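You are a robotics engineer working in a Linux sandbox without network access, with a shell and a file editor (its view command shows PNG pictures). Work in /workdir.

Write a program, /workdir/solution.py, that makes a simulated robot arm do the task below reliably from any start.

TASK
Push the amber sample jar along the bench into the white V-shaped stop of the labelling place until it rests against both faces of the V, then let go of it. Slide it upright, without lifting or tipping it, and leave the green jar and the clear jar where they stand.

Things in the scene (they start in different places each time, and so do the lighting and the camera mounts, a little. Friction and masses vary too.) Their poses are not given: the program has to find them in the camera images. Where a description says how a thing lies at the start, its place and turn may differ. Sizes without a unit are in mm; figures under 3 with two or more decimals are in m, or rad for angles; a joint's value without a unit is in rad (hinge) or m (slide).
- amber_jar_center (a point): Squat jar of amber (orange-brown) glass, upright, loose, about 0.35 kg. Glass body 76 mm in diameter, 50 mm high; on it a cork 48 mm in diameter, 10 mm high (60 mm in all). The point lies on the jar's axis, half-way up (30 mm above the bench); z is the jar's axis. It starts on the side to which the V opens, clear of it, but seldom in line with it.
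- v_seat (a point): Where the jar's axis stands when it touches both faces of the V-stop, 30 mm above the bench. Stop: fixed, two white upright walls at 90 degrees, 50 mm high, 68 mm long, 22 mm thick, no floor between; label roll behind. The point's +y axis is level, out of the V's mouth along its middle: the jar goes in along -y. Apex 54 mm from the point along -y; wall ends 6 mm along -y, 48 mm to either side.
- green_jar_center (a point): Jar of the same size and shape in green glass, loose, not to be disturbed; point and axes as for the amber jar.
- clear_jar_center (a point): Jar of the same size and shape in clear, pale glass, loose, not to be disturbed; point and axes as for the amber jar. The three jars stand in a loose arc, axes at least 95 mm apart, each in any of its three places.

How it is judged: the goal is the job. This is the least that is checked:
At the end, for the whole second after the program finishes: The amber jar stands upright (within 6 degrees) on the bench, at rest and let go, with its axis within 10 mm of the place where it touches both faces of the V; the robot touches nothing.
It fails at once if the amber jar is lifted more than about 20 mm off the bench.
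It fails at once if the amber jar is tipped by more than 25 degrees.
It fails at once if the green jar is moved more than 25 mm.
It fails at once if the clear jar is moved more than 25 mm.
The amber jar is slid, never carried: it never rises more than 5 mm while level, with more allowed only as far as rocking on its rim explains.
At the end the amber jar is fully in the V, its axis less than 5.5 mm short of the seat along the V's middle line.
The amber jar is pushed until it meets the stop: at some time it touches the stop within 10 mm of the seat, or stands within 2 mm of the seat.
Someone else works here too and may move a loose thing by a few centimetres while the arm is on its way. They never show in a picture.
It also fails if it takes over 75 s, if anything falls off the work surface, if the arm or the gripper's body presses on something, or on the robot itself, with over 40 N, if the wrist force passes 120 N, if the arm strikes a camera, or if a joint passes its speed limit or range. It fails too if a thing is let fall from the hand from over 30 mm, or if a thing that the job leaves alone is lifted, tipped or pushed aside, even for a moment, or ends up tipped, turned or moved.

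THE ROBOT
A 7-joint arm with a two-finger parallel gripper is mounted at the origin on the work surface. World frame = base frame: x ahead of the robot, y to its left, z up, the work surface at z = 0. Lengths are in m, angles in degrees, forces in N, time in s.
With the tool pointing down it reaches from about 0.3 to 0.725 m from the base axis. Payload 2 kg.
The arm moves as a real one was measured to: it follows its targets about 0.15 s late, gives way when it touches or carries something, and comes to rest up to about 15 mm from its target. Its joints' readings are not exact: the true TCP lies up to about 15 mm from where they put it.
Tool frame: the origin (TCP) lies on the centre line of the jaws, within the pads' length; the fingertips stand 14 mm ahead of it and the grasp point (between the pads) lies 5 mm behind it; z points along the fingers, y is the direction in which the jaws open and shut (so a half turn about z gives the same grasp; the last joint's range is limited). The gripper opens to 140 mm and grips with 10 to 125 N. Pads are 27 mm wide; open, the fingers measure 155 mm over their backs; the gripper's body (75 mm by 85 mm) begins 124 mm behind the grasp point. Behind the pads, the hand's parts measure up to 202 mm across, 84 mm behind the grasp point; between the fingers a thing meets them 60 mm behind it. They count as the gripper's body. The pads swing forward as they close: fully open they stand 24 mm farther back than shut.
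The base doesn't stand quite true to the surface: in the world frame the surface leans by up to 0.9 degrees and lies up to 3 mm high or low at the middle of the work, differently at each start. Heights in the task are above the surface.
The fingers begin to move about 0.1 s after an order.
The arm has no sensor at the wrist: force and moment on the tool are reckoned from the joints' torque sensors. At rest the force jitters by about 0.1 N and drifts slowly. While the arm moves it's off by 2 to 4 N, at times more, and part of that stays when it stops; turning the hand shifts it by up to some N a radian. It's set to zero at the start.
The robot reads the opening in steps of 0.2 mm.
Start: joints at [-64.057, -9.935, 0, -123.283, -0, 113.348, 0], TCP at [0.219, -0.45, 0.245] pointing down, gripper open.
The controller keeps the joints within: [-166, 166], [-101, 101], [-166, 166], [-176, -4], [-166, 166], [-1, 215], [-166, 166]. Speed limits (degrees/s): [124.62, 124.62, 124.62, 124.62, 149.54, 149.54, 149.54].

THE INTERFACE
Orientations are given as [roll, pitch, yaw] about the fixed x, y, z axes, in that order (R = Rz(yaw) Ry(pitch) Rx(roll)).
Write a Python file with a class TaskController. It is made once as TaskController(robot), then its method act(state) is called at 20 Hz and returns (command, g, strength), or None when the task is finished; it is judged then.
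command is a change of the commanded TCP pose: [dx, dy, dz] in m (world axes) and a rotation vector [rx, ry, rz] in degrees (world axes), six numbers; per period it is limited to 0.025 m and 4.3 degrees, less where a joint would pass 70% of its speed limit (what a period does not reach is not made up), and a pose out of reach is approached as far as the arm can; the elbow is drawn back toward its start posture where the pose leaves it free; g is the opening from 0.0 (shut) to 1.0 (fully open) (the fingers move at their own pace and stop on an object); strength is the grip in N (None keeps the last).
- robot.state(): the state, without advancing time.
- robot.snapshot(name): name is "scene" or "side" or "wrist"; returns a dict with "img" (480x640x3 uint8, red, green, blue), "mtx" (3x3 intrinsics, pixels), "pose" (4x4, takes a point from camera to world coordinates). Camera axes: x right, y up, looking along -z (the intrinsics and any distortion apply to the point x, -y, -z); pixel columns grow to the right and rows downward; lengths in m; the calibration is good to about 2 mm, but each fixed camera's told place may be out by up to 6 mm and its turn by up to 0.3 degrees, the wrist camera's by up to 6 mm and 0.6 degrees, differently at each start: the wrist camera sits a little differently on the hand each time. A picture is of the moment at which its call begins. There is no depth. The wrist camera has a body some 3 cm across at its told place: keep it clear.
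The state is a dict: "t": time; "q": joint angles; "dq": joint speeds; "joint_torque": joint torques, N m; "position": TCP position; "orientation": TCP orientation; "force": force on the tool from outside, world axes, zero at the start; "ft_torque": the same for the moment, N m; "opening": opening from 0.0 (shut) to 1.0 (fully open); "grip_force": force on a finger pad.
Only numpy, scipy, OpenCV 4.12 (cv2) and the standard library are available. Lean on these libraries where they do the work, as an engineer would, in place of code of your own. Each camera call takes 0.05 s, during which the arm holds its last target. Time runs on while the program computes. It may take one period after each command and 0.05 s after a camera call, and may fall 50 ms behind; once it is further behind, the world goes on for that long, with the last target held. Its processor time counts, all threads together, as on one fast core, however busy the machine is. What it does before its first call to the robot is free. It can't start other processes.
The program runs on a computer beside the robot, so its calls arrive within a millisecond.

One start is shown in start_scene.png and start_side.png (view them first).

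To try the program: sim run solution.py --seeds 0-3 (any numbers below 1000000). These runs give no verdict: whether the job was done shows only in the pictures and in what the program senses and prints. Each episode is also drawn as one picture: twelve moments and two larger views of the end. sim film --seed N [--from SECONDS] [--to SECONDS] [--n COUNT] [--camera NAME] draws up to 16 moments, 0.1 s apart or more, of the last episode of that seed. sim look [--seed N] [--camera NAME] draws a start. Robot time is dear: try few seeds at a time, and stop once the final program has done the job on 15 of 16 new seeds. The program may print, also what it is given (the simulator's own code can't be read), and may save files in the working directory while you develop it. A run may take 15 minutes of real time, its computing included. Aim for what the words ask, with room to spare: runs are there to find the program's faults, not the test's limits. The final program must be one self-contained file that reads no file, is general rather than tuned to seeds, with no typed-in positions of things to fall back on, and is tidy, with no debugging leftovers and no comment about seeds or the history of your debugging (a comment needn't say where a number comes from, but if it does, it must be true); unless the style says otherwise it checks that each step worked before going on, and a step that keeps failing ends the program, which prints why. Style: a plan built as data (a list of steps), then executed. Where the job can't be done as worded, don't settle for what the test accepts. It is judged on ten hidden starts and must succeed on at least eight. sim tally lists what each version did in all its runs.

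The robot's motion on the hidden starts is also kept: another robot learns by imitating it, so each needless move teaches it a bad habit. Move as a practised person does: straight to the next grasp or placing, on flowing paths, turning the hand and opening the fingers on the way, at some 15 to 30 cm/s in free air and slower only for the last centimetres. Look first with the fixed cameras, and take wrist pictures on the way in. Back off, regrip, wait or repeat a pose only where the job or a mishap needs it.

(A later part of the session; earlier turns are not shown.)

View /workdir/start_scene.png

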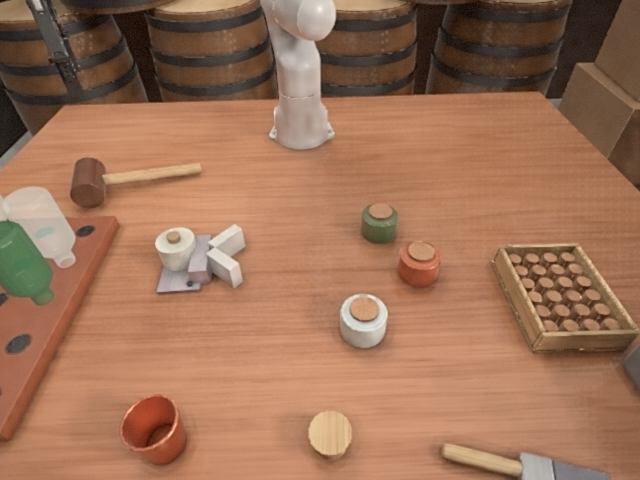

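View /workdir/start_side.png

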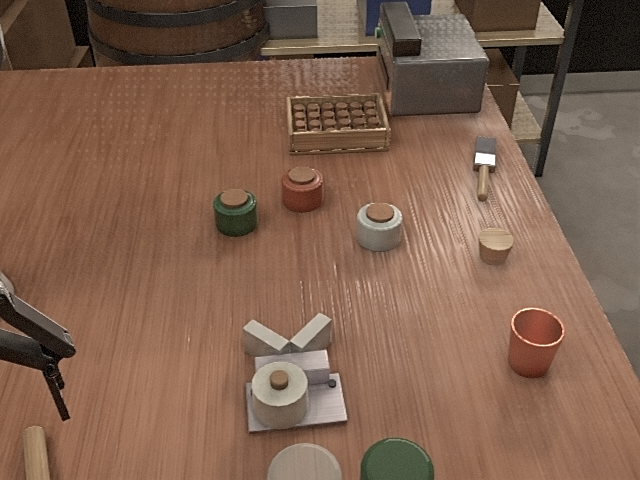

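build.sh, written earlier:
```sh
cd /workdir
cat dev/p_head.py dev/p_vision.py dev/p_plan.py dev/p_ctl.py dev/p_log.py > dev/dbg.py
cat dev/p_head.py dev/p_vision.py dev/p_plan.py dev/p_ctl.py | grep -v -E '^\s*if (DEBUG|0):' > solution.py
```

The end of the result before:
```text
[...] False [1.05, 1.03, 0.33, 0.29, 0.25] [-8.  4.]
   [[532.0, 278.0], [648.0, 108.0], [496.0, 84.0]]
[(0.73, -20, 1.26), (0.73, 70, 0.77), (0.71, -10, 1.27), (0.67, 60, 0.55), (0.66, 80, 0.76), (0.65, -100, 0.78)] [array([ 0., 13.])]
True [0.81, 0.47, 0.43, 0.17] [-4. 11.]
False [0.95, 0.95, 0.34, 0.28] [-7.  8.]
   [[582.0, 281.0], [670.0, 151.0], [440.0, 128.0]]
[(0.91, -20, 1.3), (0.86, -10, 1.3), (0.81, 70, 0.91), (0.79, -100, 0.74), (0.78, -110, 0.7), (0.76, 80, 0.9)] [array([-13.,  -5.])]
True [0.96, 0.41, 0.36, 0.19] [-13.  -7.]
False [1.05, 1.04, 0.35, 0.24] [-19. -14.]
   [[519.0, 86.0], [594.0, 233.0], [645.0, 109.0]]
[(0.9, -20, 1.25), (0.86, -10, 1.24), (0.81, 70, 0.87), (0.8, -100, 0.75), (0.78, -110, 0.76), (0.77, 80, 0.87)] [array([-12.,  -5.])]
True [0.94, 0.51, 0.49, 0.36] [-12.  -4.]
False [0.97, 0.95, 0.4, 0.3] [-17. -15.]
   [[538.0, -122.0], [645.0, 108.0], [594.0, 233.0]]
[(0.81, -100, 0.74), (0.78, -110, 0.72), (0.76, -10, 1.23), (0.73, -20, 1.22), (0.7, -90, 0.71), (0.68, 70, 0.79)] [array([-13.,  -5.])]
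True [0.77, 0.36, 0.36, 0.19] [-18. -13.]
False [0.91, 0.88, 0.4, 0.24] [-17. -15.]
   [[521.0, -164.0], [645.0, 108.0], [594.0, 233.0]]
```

```bash
cd /workdir; sed -i 's/for _, pose in matches\[:6\]/for _, pose in matches[:10]/' dev/p_vision.py; sh dev/build.sh; sed -n '1,/^# -* the job/p' solution.py; grep -n -i -E "debug|seed" solution.py; awk 'length>120{print FILENAME": "FNR": "length}' solution.py; python3 -m pyflakes solution.py 2>&1 | head
```

```text
"""Push the amber jar into the V-stop.

The part-open fingers form a cradle behind the jar: two lines of contact centre it and steer it
without gripping it.  The fixed cameras give a map of the bench, a route is planned for jar and
fingers, and the wrist camera keeps the map up to date while the hand moves.
"""
from dataclasses import dataclass, replace

import cv2
import numpy as np
from scipy import ndimage, optimize, sparse
from scipy.interpolate import BSpline
from scipy.sparse.csgraph import dijkstra
from scipy.spatial.transform import Rotation

cv2.setNumThreads(1)

# Sizes of the things, m.
JAR_RADIUS, JAR_HEIGHT = 0.038, 0.060
GLASS_PROFILE = ((0.036, 0.0), (0.038, 0.003), (0.038, 0.046), (0.036, 0.049), (0.030, 0.050))
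CORK_PROFILE = ((0.023, 0.050), (0.0236, 0.060))
WALL_LENGTH, WALL_THICKNESS, WALL_HEIGHT = 0.068, 0.022, 0.050
APEX = JAR_RADIUS * np.sqrt(2)
LABELLER = ((-0.070, -0.180), (0.070, -0.065))     # box round the roll's holder, in the seat's frame

# The hand, m.
FULL_OPENING, PAD_WIDTH, PAD_THICKNESS = 0.140, 0.027, 0.0075
CRADLE_OPENING = 0.060
CRADLE_FRONT = np.sqrt(JAR_RADIUS ** 2 - (CRADLE_OPENING / 2) ** 2)    # jar's axis to the pads' edges
CRADLE_DEPTH = CRADLE_FRONT + PAD_WIDTH / 2                            # jar's axis to the TCP
FINGERTIP = 0.008                                                      # ahead of the TCP, at that opening
REACH = (0.30, 0.74)                                                   # with the hand low over the bench
WRIST_TURN = np.radians(158)

# The part of the bench that is mapped: all that the hand can reach ahead of the base.
CELL = 0.0025
MAP_X, MAP_Y = np.arange(0.15, 0.85, CELL), np.arange(-0.45, 0.45, CELL)
MAP_POINTS = np.stack(np.meshgrid(MAP_X, MAP_Y, indexing="ij"), -1).astype(np.float32)


class StepFailed(Exception):
    """A step did not do what it should."""


def unit(angle):
    return np.stack([np.cos(angle), np.sin(angle)], -1)


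def turn(points, angle):
    """Turn points (..., 2 or 3) about z."""
    c, s = np.cos(angle), np.sin(angle)
    x, y = points[..., 0], points[..., 1]
    out = [c * x - s * y, s * x + c * y]
    if points.shape[-1] == 3:
        out.append(points[..., 2] + 0 * out[0])
    return np.stack(out, -1)


def wrap(angle):
    return (angle + np.pi) % (2 * np.pi) - np.pi


def ramp(value, low, high):
    return np.clip((value - low) / (high - low), 0, 1)


def at_height(points, z):
    return np.concatenate([points, np.full(points.shape[:-1] + (1,), z, points.dtype)], -1)


def ring(radius, z, count):
    return at_height(radius * unit(np.linspace(0, 2 * np.pi, count, endpoint=False)), z)


def wall_outline(side):
    """Corners of one wall in the seat's frame (+y out of the mouth)."""
    along, out = np.array([side, 1]) / np.sqrt(2), np.array([side, -1]) / np.sqrt(2)
    return np.array([[0, -APEX] + a * WALL_LENGTH * along + b * WALL_THICKNESS * out
                     for a, b in ((0, 0), (1, 0), (1, 1), (0, 1))])


GLASS = np.vstack([ring(r, z, 48) for r, z in GLASS_PROFILE])
CORK = np.vstack([ring(r, z, 32) for r, z in CORK_PROFILE])
WALLS = [np.vstack([at_height(wall_outline(side), z) for z in (0.0, WALL_HEIGHT)]) for side in (-1, 1)]
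PADS = [np.array([(x * PAD_WIDTH / 2, side * (CRADLE_OPENING / 2 + y), FINGERTIP - z)
                  for x in (-1, 1) for y in (0.0005, PAD_THICKNESS) for z in (0, 0.05)]) for side in (-1, 1)]


# ---------------------------------------------------------------- vision

class View:
    """One picture with its calibration and the colour measures taken from it."""

    def __init__(self, shot):
        self.mtx, self.pose = np.array(shot["mtx"]), np.array(shot["pose"])
        self.rgb = shot["img"].astype(np.float32)
        red, green, _ = cv2.split(cv2.GaussianBlur(self.rgb, (0, 0), 0.8))
        self.grey = green
        ratio = (red + 4) / (green + 4)
        sample = ratio[::8, ::8]
        bench = np.median(sample[(sample > 1.15) & (green[::8, ::8] > 60)])
        self.tint = red - bench * green                  # zero on the bench, lit or shaded
        self.redness = np.log(ratio) / np.log(bench)     # 0 on grey things, 1 on the bench

    @property
    def eye(self):
        return self.pose[:3, 3]

    def project(self, points):
        matrix = self.mtx @ np.diag([1, -1, -1]) @ self.pose[:3, :3].T
        pixels = (points.reshape(-1, 3) - self.eye) @ matrix.T
        return (pixels[:, :2] / np.maximum(pixels[:, 2:], 1e-3)).reshape(points.shape[:-1] + (2,))

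    def sample(self, image, points):
        return sample_pixels(image, self.project(points))

    def shows(self, points, border=4):
        pixels = self.project(points)
        return ((pixels > border) & (pixels < np.array(self.grey.shape[::-1]) - border)).all(-1)

    def rectify(self, image, z):
        """The image as it lies on the plane at height z, on the cells of the map."""
        corners = MAP_POINTS[[0, 0, -1, -1], [0, -1, -1, 0]]
        cells = (corners - MAP_POINTS[0, 0])[:, ::-1] / CELL
        pixels = self.project(at_height(corners, z))
        warp = cv2.getPerspectiveTransform(cells.astype(np.float32), pixels.astype(np.float32))
        return cv2.warpPerspective(image, warp, MAP_POINTS.shape[1::-1],
                                   flags=cv2.INTER_LINEAR | cv2.WARP_INVERSE_MAP)


def sample_pixels(image, pixels):
    return cv2.remap(image, pixels.astype(np.float32), None, cv2.INTER_LINEAR,
                     borderMode=cv2.BORDER_REPLICATE)


def glass_colour(redness, amber):
    """How well a colour fits amber glass, or else green or clear glass: 0 to 1."""
    return ramp(redness, 1.1, 1.4) if amber else ramp(redness, 0.65, 0.35)


def jar_likeness(view, amber, places):
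    """For places (n, 3) on the bench: how much each looks like the foot of such a jar, 0 to 1."""
    cork = np.vstack([ring(0.019, JAR_HEIGHT, 8), [[0, 0, JAR_HEIGHT]]])
    flank = np.vstack([at_height(0.033 * unit(np.radians([-90, -55, -20, 20, 55, 90])), z) for z in (0.02, 0.045)])
    around = at_height(0.046 * unit(np.radians([-80, -40, 0, 40, 80])), 0.0)
    to_eye = view.eye - places
    facing = np.arctan2(to_eye[:, 1], to_eye[:, 0])[:, None]
    cork, flank, around = (view.sample(view.redness, places[:, None] + turn(part[None], facing))
                           for part in (cork, flank, around))
    corked = (ramp(cork, 0.35, 0.6) * ramp(cork, 1.45, 1.2)).mean(1)
    return corked * glass_colour(flank, amber).mean(1) * (1 - 0.5 * glass_colour(around, amber).mean(1))


def silhouette(view, vertices, spacing=4.0):
    """Points of a convex part along its outline in the picture, and the outward normals there."""
    pixels = view.project(vertices)
    hull = cv2.convexHull(pixels.astype(np.float32), returnPoints=False).ravel()
    hull = np.append(hull, hull[0])
    edges = np.diff(pixels[hull], axis=0)
    lengths = np.maximum(np.linalg.norm(edges, axis=1), 1e-6)
    run = np.append(0, np.cumsum(lengths))
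    stations = np.linspace(0, run[-1], int(np.clip(run[-1] / spacing, 30, 90)), endpoint=False)
    edge = np.searchsorted(run, stations, side="right") - 1
    share = ((stations - run[edge]) / lengths[edge])[:, None]
    points = (1 - share) * vertices[hull[edge]] + share * vertices[hull[edge + 1]]
    return points, edges[edge][:, ::-1] * [1, -1] / lengths[edge, None]


def find_edges(image, pixels, normals, sign, reach):
    """Distance along each normal to the strongest edge with `sign` inside, and its strength."""
    steps = np.arange(-reach - 1, reach + 1.1, 0.5)
    profile = sign * sample_pixels(image, pixels[:, None] + steps[:, None] * normals[:, None])
    slope = profile[:, :-4] - profile[:, 4:]
    best = np.clip(slope.argmax(1), 1, slope.shape[1] - 2)
    before, peak, after = (slope[np.arange(len(best)), best + k] for k in (-1, 0, 1))
    shift = np.clip(0.5 * (before - after) / np.minimum(before - 2 * peak + after, -1e-3), -1, 1)
    return steps[best + 2] + 0.5 * shift, np.where(peak >= np.maximum(before, after), peak, 0)


def fit_outline(view, image, parts, pose, slack, reaches=(8, 5, 3, 2)):
    """Move a model until its outline lies on the picture's edges.

    parts: (vertices, sign of the image inside); pose: x, y, z, yaw; slack: how far each may be out.
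    Returns the pose and the share of the outline that was found.
    """
    guess, pose, slack = np.array(pose, float), np.array(pose, float), np.array(slack)
    for reach in reaches:
        rows = []
        for vertices, sign in parts:
            points, normals = silhouette(view, turn(vertices, pose[3]) + pose[:3])
            pixels = view.project(points)
            offset, strength = find_edges(image, pixels, normals, sign, reach)
            swing = np.cross([0, 0, 1], points - pose[:3])
            moves = np.concatenate([np.broadcast_to(np.eye(3)[:, None], (3,) + points.shape), swing[None]])
            jacobian = ((view.project(points + 1e-4 * moves) - pixels) * normals).sum(-1).T / 1e-4
            rows.append(np.column_stack([jacobian, offset, ramp(strength, 4, 14) * view.shows(points)]))
        jacobian, offset, weight = np.split(np.vstack(rows), [4, 5], axis=1)
        offset, weight, step = offset.ravel(), weight.ravel(), np.zeros(4)
        for scale in (reach, reach / 2, 1.0, 0.7):
            robust = weight / (1 + ((offset - jacobian @ step) / scale) ** 2)
            weighted = jacobian.T * robust / 4
            step = np.linalg.solve(weighted @ jacobian + np.diag(slack ** -2.0),
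                                   weighted @ offset + (guess - pose) / slack ** 2)
        pose += step
    return pose, np.mean((np.abs(offset - jacobian @ step) < 1.2) * (weight > 0.3))


def fit_jar(view, amber, place, height_slack):
    image, sign = 60 * np.clip(view.redness, 0, 1.9), 1 if amber else -1
    pose, found = fit_outline(view, image, [(GLASS, sign), (CORK, -sign)], np.append(place, 0),
                              (0.02, 0.02, height_slack, 1e-4))
    return pose[:3], found


def fit_stop(view, pose, height_slack, turn_slack, reaches):
    return fit_outline(view, view.tint, [(wall, -1) for wall in WALLS], pose,
                       (0.02, 0.02, height_slack, turn_slack), reaches)


def slide_outline(view, image, parts, pose, radius):
    """The pose, shifted in x and y to where the image has the most contrast across the outline."""
    steps = np.linspace(-radius, radius, 21)
    shifts = np.stack(np.meshgrid(steps, steps, [0], [0]), -1).reshape(-1, 4)
    contrast = 0
    for vertices, sign in parts:
        points, normals = silhouette(view, turn(vertices, pose[3]) + pose[:3])
        pixels = view.project(points + shifts[:, None, :3])
        inside, outside = (sample_pixels(image, pixels + side * normals) for side in (-2.5, 2.5))
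        contrast = contrast + (np.clip(sign * (inside - outside), -30, 30) * view.shows(points)).sum(1)
    return pose + shifts[contrast.argmax()]


def track_jar(view, amber, near, others, height_slack, radius=0.06):
    """The jar's foot, looked for round the place `near` and away from the other jars; or None."""
    steps = np.arange(-radius, radius + 1e-6, 0.005)
    places = near + np.stack(np.meshgrid(steps, steps, [0]), -1).reshape(-1, 3)
    apart = np.linalg.norm(places[:, None, :2] - others[:, :2], axis=-1).min(1) > 0.05
    places = places[apart & view.shows(places + [0, 0, JAR_HEIGHT], 15)]
    if not len(places):
        return None
    likeness = jar_likeness(view, amber, places)
    if likeness.max() < 0.55:
        return None
    best = places[(likeness - 3 * np.linalg.norm(places - near, axis=1)).argmax()]
    weights = likeness ** 8 * (np.linalg.norm(places - best, axis=1) < 0.02)
    place, found = fit_jar(view, amber, np.average(places, axis=0, weights=weights), height_slack)
    return place if found > 0.3 and found * likeness.max() > 0.28 else None


def track_stop(view, near):
    """The seat's pose, if the ends of both walls are in the picture; or None."""
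    ends = np.array([wall_outline(side)[1] for side in (-1, 1)])
    if not view.shows(turn(at_height(ends, WALL_HEIGHT), near[3]) + near[:3], 25).all():
        return None
    start = slide_outline(view, view.tint, [(wall, -1) for wall in WALLS], near, 0.018)
    pose, found = fit_stop(view, start, 0.005, 0.02, (6, 3, 2))
    return pose if found > 0.35 else None


def sight_pads(view):
    """How far from their true place a view in the tool's frame shows the pads; or None."""
    parts = [(pad, -1) for pad in PADS]
    start = slide_outline(view, view.grey, parts, np.zeros(4), 0.010)
    pose, found = fit_outline(view, view.grey, parts, start, (0.005, 0.005, 0.002, 1e-4), (4, 2, 2))
    return pose[:3] if found > 0.3 else None


def spot_stop(views):
    """Pose of the seat: match two pale wall tops on the map, keep the match whose outline fits best."""
    pale = np.min([view.rectify(ramp(view.redness, 0.65, 0.4) * ramp(view.grey, 70, 120), WALL_HEIGHT)
                   for view in views], axis=0)
    pale = np.ascontiguousarray(cv2.blur(pale, (3, 3))[::2, ::2])
    cells = np.stack(np.meshgrid(*2 * [np.arange(-18, 19) * 2 * CELL], indexing="ij"), -1)
    matches = []
    for yaw in np.radians(np.arange(-180, 180, 10)):
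        local = turn(cells, -yaw)
        distance = wall_distance(local)
        tops = distance < 0
        bare = (distance > 0.007) & (distance < 0.028) & (local[..., 1] > -0.045)
        score = cv2.filter2D(pale, -1, (tops / tops.sum() - bare / bare.sum()).astype(np.float32))
        matches.append((score.max(), np.append(MAP_POINTS[::2, ::2].reshape(-1, 2)[score.argmax()], [0, yaw])))
    matches.sort(key=lambda match: -match[0])
    fits = [[fit_stop(view, pose, 1e-4, 0.2, (9, 6, 3, 2)) for view in views] for _, pose in matches[:10]]
    return agreed(max(fits, key=lambda pair: sum(found for _, found in pair)), "the V-stop")


def box_distance(points, low, high):
    """Signed distance from a box with its sides along the axes."""
    x, y = (np.maximum(low[k] - points[..., k], points[..., k] - high[k]) for k in (0, 1))
    return np.hypot(np.maximum(x, 0), np.maximum(y, 0)) + np.minimum(np.maximum(x, y), 0)


def wall_distance(local):
    """Signed distance from the walls, for points in the seat's frame."""
    x, y = np.abs(local[..., 0]), local[..., 1] + APEX
    return box_distance(np.stack([x + y, x - y], -1) / np.sqrt(2), (0, 0), (WALL_LENGTH, WALL_THICKNESS))


def agreed(fits, what):
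    """Mean of the fixed cameras' fits, each weighted by the share of the outline it found."""
    poses, found = map(np.array, zip(*fits))
    if found.max() < 0.25:
        raise StepFailed(f"the outline of {what} is not to be seen")
    return np.average(poses, axis=0, weights=ramp(found, 0.15, 0.4))


def spot_jars(views, amber, count, stop):
    """Places of `count` jars of a kind: those of the likely spots whose outlines fit best."""
    what = "the amber jar" if amber else "the green or the clear jar"
    cells = MAP_POINTS[::2, ::2]
    free = box_distance(turn(cells - stop[:2], -stop[3]), *LABELLER) > 0.02
< truncated lines 312-447 >
...own `gap` behind the jar."""
    fingers = fingers_at(behind(poses, gap))
    return np.minimum(bench.room(fingers), bench.room_at_stop(fingers))


def search_route(bench, heading=None):
    """Cheapest way to the V's mouth on a lattice of jar places and hand headings."""
    step, pad = 0.01, 0.17
    start, goal = bench.jars[0, :2], bench.stop[:2] - RUN_IN * unit(bench.inward)
    low, high = (np.round(v / step).astype(int) for v in (np.minimum(goal - start, 0) - pad,
                                                          np.maximum(goal - start, 0) + pad))
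    places = start + step * np.stack(np.meshgrid(*map(np.arange, low, high + 1), indexing="ij"), -1)
    headings = np.radians(np.arange(0, 391, 15))

    def room_at(field, offset):
        return sample_pixels(field, (places + offset - MAP_POINTS[0, 0])[..., ::-1] / CELL)

    loose, fixed = (f(MAP_POINTS).astype(np.float32) for f in (bench.room, bench.room_at_stop))
    either = np.minimum(loose, fixed + 0.010)
    jar_room = room_at(np.minimum(loose, fixed + 0.014), 0) - JAR_RADIUS
    room = np.stack([np.min([jar_room] + [room_at(either, point) for point in turn(FINGERS, h)], axis=0)
                     for h in headings], -1)
    limits = arm_margin(places[:, :, None], headings)
    toll = 1 + 8 * ramp(room, WANTED_ROOM, 0) ** 2 + 60 * ramp(room, 0.009, 0) + 300 * (limits < 0)
    toll[room < -0.004] = np.inf

    index = np.arange(toll.size).reshape(toll.shape)
    moves = [(x, y, 0) for x in range(-2, 3) for y in range(-2, 3) if np.gcd(x, y) == 1] + [(0, 0, 1), (0, 0, -1)]
    links = []
    for move in moves:
        here, there = (tuple(slice(max(-s * m, 0), n - max(s * m, 0)) for m, n in zip(move, toll.shape))
                       for s in (1, -1))
        skew = np.abs(wrap(np.arctan2(move[1], move[0]) - headings[here[2]])) * (move[2] == 0)
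        length = step * (np.hypot(*move[:2]) + 0.8 * abs(move[2])) * (1 + 0.5 * skew ** 2 + 3 * np.maximum(skew - SKEW, 0))
        cost = length * (toll[here] + toll[there]) / 2
        good = np.isfinite(cost) & (skew <= MOST_SKEW)
        links.append((cost[good], index[there][good], index[here][good]))
    cost, rows, columns = map(np.concatenate, zip(*links))
    graph = sparse.csr_matrix((cost, (rows, columns)), shape=(toll.size, toll.size))

    lasts = index[tuple(np.round((goal - start) / step).astype(int) - low)][np.abs(headings - bench.inward) < END_SKEW]
    total, onward, _ = dijkstra(graph, indices=lasts, return_predecessors=True, min_only=True)
    firsts = index[tuple(-low)]
    if heading is None:
        landing = landing_room(bench, np.column_stack([np.tile(start, (len(headings), 1)), headings]), TIGHT_GAP)
        entry = 0.25 * ramp(landing.min(-1), 0.016, 0) ** 2 + 3 * ramp(landing.min(-1), 0.006, -0.006)
    else:
        entry = 10 * np.abs(headings - heading)
    node = firsts[(total[firsts] + entry).argmin()]
    if not np.isfinite(total[node]):
        raise StepFailed("there is no free way from the amber jar to the V")
    route = []
    while node >= 0:
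        x, y, k = np.unravel_index(node, toll.shape)
        route.append([*places[x, y], headings[k]])
        node = onward[node]
    route[0][2] = route[0][2] if heading is None else heading
    return np.array(route + [[*goal, route[-1][2]]])


def route_lengths(route):
    """Distance along a route, a turn of the hand counting as the way its fingers go."""
    return np.append(0, np.cumsum(np.linalg.norm(np.diff(route, axis=0) * [1, 1, 0.05], axis=1)))


def resample(route, at, lengths):
    return np.stack([np.interp(at, lengths, column) for column in route.T], -1)


def smooth_route(bench, rough, under_way=False):
    """A short, smooth spline near the rough route that keeps its distance from everything.

    With the push under way it leaves as the rough route does; else the first heading is free.
    """
    samples, knots = 48, 9
    lengths = route_lengths(rough)
    basis = BSpline.design_matrix(np.linspace(0, 1, samples), np.r_[0, 0, 0, np.linspace(0, 1, knots - 2), 1, 1, 1],
                                  3).toarray()
    control = np.linalg.lstsq(basis, resample(rough, np.linspace(0, lengths[-1], samples), lengths), rcond=None)[0]
    control[[0, -1]] = rough[[0, -1]]
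    course = np.arctan2(*(control[1] - control[0])[1::-1])
    free = np.ones(control.shape, bool)
    free[0, :2] = free[-1, :2] = False
    free[0, 2] = not under_way
    scale = np.broadcast_to([1, 1, 20.0], control.shape)[free]
    pace = max(lengths[-1], 0.05) / samples

    def routes(values):
        points = np.tile(control, (len(values), 1, 1))
        points[:, free] = values * scale
        return basis @ points

    def faults(values):
        route = routes(values)
        loose, fixed, limits = margins(bench, route)
        steps = np.diff(route, axis=1) / pace
        along, across = np.moveaxis(turn(steps[..., :2], -(route[:, 1:, 2] + route[:, :-1, 2]) / 2), -1, 0)
        landing = landing_room(bench, route[:, 0], TIGHT_GAP)
        askew = np.abs(route[:, -1, 2] - bench.inward)
        aside, out = np.moveaxis(turn(route[..., :2] - bench.stop[:2], -bench.stop[3]), -1, 0)
        terms = [steps * [0.5, 0.5, 0.035], np.diff(steps, axis=1) * [4, 4, 0.3], 0.5 * across,
                 4 * np.maximum(np.abs(across) - np.tan(SKEW) * along, 0),
                 30 * np.maximum(np.abs(across) - np.tan(MOST_SKEW) * along, 0),
                 50 * np.maximum(WANTED_ROOM - loose, 0), 400 * np.maximum(0.010 - loose, 0),
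                 400 * np.maximum(0.007 - fixed, 0), 1000 * np.maximum(0.003 - limits, 0),
                 3 * askew, 40 * np.maximum(askew - END_SKEW, 0), 3 * turn(steps[:, -1, :2], -bench.inward)[:, 1:],
                 100 * (aside - aside[:, -1:]) * ramp(np.hypot(aside, out), 0.07, 0.03)]
        if under_way:
            terms += [4 * turn(steps[:, 0, :2], -course)[:, 1:]]
        else:
            terms += [200 * np.maximum(WANTED_ROOM - landing, 0), 1000 * np.maximum(0.010 - landing, 0)]
        return np.concatenate([term.reshape(len(values), -1) for term in terms], axis=1)

    def slopes(values):
        batch = faults(np.vstack([values, values + 1e-5 * np.eye(len(values))]))
        return (batch[1:] - batch[0]).T / 1e-5

    best = optimize.least_squares(lambda values: faults(values[None])[0], control[free] / scale, slopes,
                                  method="lm", ftol=2e-3, max_nfev=30)
    return routes(best.x[None])[0]


def least_room(bench, route, under_way=False):
    """The least distance to loose things along a route, the fingers' landing included."""
    room = margins(bench, route)[0].min()
    return room if under_way else min(room, landing_room(bench, route[0], TIGHT_GAP).min())


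def plan_route(bench, heading=None):
    """Route (n, 3) of the jar's x, y and the hand's heading, from the jar to the V's mouth.

    heading: that of the hand, if it is behind the jar already.
    """
    aside, out = turn(bench.jars[0, :2] - bench.stop[:2], -bench.stop[3])
    if abs(aside) < 0.012 and -0.01 < out < RUN_IN + 0.015:           # in the mouth already
        return np.array([[*bench.jars[0, :2], bench.inward if heading is None else heading]])
    route = smooth_route(bench, search_route(bench, heading), heading is not None)
    _, fixed, limits = margins(bench, route)
    needed = min(LEAST_ROOM, bench.room(route[0, None, :2])[0] - JAR_RADIUS - 0.001)      # it may start closer than that
    if least_room(bench, route, heading is not None) < needed or fixed.min() < -0.002 or limits.min() < -0.01:
        raise StepFailed("the best way from the amber jar to the V is too tight")
    return route


def best_gap(bench, pose):
    """The gap behind the jar that leaves the fingers most room, both to it and to other things."""
    gaps = np.linspace(TIGHT_GAP - 0.002, 0.018, 12)
    to_jar = np.hypot(CRADLE_OPENING / 2, CRADLE_FRONT + gaps) - JAR_RADIUS
    room = np.minimum(to_jar, landing_room(bench, np.tile(pose, (len(gaps), 1)), gaps).min(-1) - 0.002)
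    return gaps[room.argmax()]


def route_speeds(bench, route):
    """Speed along a route that ends in the seat: lower in narrows and quick turns, and at the end."""
    steps = np.diff(route_lengths(route)) + 1e-6
    speeds = np.interp(margins(bench, route)[0].min(-1), (0.006, 0.018), (0.07, PUSH_SPEED))
    speeds[:-1] = np.minimum(speeds[:-1], 0.7 * TURN_RATE * steps / (np.abs(np.diff(route[:, 2])) + 1e-9))
    speeds[-2:] = np.minimum(speeds[-2:], (1.5 * SEAT_SPEED, SEAT_SPEED))
    for k in reversed(range(len(steps))):
        speeds[k] = min(speeds[k], np.sqrt(speeds[k + 1] ** 2 + 2 * PUSH_ACCELERATION * steps[k]))
    return speeds


# ---------------------------------------------------------------- the arm

PERIOD = 0.05
FREE_SPEED, FREE_ACCELERATION = 0.28, 0.7
PUSH_HEIGHT = 0.020 + FINGERTIP                 # of the TCP above the bench
CLEAR_HEIGHT = JAR_HEIGHT + 0.020 + FINGERTIP   # fingertips well above the corks
DOWN = Rotation.from_euler("x", np.pi)

# The links (modified Denavit-Hartenberg a, d, alpha) and the flange's distance behind the TCP.
LINKS = ((0, 0.333, 0), (0, 0, -90), (0, 0.316, 90), (0.0825, 0, 90), (-0.0825, 0.384, -90), (0, 0, 90), (0.088, 0, 90))
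FLANGE = 0.230
# A model of how the arm follows its target, matched to its logged motion: springs and dampers at the
# joints and at the flange, and dry friction in the joints (SI units).
JOINT_SPRING, FLANGE_SPRING = np.diag([40, 30, 50, 25, 35, 25, 10]), np.diag(3 * [770] + 3 * [16])
JOINT_DAMPER, FLANGE_DAMPER = np.diag([4, 6, 5, 5, 3, 2, 1]), np.diag(3 * [39] + 3 * [2.2])
JOINT_FRICTION = np.array([0.8, 1.25, 0.7, 1.12, 0.83, 0.83, 0.42])


def jacobians(state):
    """The Jacobians of the TCP and of the flange."""
    frame, axes, origins = np.eye(4), [], []
    for (a, d, alpha), q in zip(LINKS, state["q"]):
        link = np.eye(4)
        link[:3, :3] = Rotation.from_euler("XZ", [alpha, q], degrees=True).as_matrix()
        link[:3, 3] = [a, 0, 0] + d * link[:3, 2]
        frame = frame @ link
        axes.append(frame[:3, 2])
        origins.append(frame[:3, 3])
    return [np.hstack([np.cross(axes, state["position"] - back * axes[-1] - origins), axes]).T for back in (0, FLANGE)]


def tool_pose(state):
    pose = np.eye(4)
    pose[:3, :3] = Rotation.from_euler("xyz", state["orientation"], degrees=True).as_matrix()
    pose[:3, 3] = state["position"]
    return pose


def capped(vector, limit):
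    return vector * min(1.0, limit / max(np.linalg.norm(vector), 1e-12))


def pursue(error, velocity, speed, acceleration, dt):
    """The next velocity of a smooth move that comes to rest at zero error."""
    distance = np.linalg.norm(error)
    ease = 0.07 * acceleration
    wanted = min(speed, np.sqrt(1.5 * acceleration * distance + ease ** 2) - ease, distance / dt)
    return velocity + capped(error * wanted / max(distance, 1e-9) - velocity, acceleration * dt)


class Servo:
    """Keeps the hand on a reference (x, y, z, yaw), pointing down, in spite of joint friction.

    Poses are six numbers here: x, y, z, tilt about x and y, yaw.  The readings are compared with where
    the reference should have brought the lagging arm by now, and the difference is fed back; what the
    joints' friction and damping will cost is added in advance.
    """
    GAIN, INTEGRAL_GAIN = 0.3, 2.5
    DELAY, FREQUENCY, DAMPING = 0.09, 13.5, 0.6

    def __init__(self, state):
        self.sent = np.r_[state["position"], 0, 0, np.radians(state["orientation"][2])]
        self.reference = self.sent[[0, 1, 2, 5]]
        self.nominal, self.changes = self.sent.copy(), []
        self.integral, self.sliding = np.zeros(6), np.zeros(7)
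        self.time = state["t"]
        self.observe(state)

    @staticmethod
    def attitude(pose):
        return Rotation.from_rotvec([pose[3], pose[4], 0]) * Rotation.from_euler("z", pose[5]) * DOWN

    def observe(self, state):
        self.state = state
        self.dt, self.time = np.clip(state["t"] - self.time, PERIOD, 2 * PERIOD), state["t"]
        self.changes = [(t, change) for t, change in self.changes if self.time - t < 1.0]
        self.expected = self.nominal - sum(change * self.still_to_come(self.time - t) for t, change in self.changes)
        attitude = Rotation.from_euler("xyz", state["orientation"], degrees=True)
        self.error = np.r_[self.expected[:3] - state["position"],
                           (self.attitude(self.expected) * attitude.inv()).as_rotvec()]

    def still_to_come(self, age):
        """The share of a change of target that the arm has not yet made."""
        phase, swing = max(age - self.DELAY, 0) * self.FREQUENCY, np.sqrt(1 - self.DAMPING ** 2)
        return np.exp(-self.DAMPING * phase) * (np.cos(swing * phase) + self.DAMPING / swing * np.sin(swing * phase))

    def allowance(self, velocity, error):
        """How far ahead to aim so as to overcome friction and make all joints lag alike."""
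        tcp, flange = jacobians(self.state)
        spring, damper = JOINT_SPRING + flange.T @ FLANGE_SPRING @ flange, JOINT_DAMPER + flange.T @ FLANGE_DAMPER @ flange
        speeds, errors = (np.linalg.pinv(tcp) @ np.column_stack([velocity, error])).T
        self.sliding += 0.6 * (np.clip((speeds + 2 * errors) / 0.02, -1, 1) - self.sliding)
        torques = 0.9 * JOINT_FRICTION * self.sliding + damper @ speeds
        return tcp @ np.linalg.solve(spring, torques) - 2 * self.DAMPING / self.FREQUENCY * velocity

    def command(self, reference, soft=None, pause=False):
        """The period's command.

        soft: a level direction in which the hand is left to give way to what it meets.
        pause: a picture follows, during which the target is held; aim ahead to keep the pace even.
        """
        target, velocity = (np.insert(v, 3, [0, 0]) for v in (reference, (reference - self.reference) / self.dt))
        self.reference = np.array(reference)
        error = self.error.copy()
        if soft is not None:
            error[:2] -= (error[:2] @ soft) * soft
            error[3:5] = 0
        self.integral += self.INTEGRAL_GAIN * self.dt * error
        self.integral = np.r_[capped(self.integral[:3], 0.03), capped(self.integral[3:], 0.1)]
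        correction = self.integral + self.GAIN * error + self.allowance(velocity, error)
        step = target + pause * velocity * PERIOD / 2 + correction - self.sent
        step = np.r_[capped(step[:3], 0.0245), capped(step[3:], np.radians(4.2))]
        rotation = self.attitude(self.sent + step) * self.attitude(self.sent).inv()
        self.sent = self.sent + step
        self.changes.append((self.time, self.sent - correction - self.nominal))
        self.nominal = self.sent - correction
        return np.r_[step[:3], rotation.as_rotvec(degrees=True)]


# ---------------------------------------------------------------- the job
solution.py: 480: 123
solution.py: 585: 121
solution.py: 699: 123
solution.py:7:1: 'dataclasses.replace' imported but unused
```

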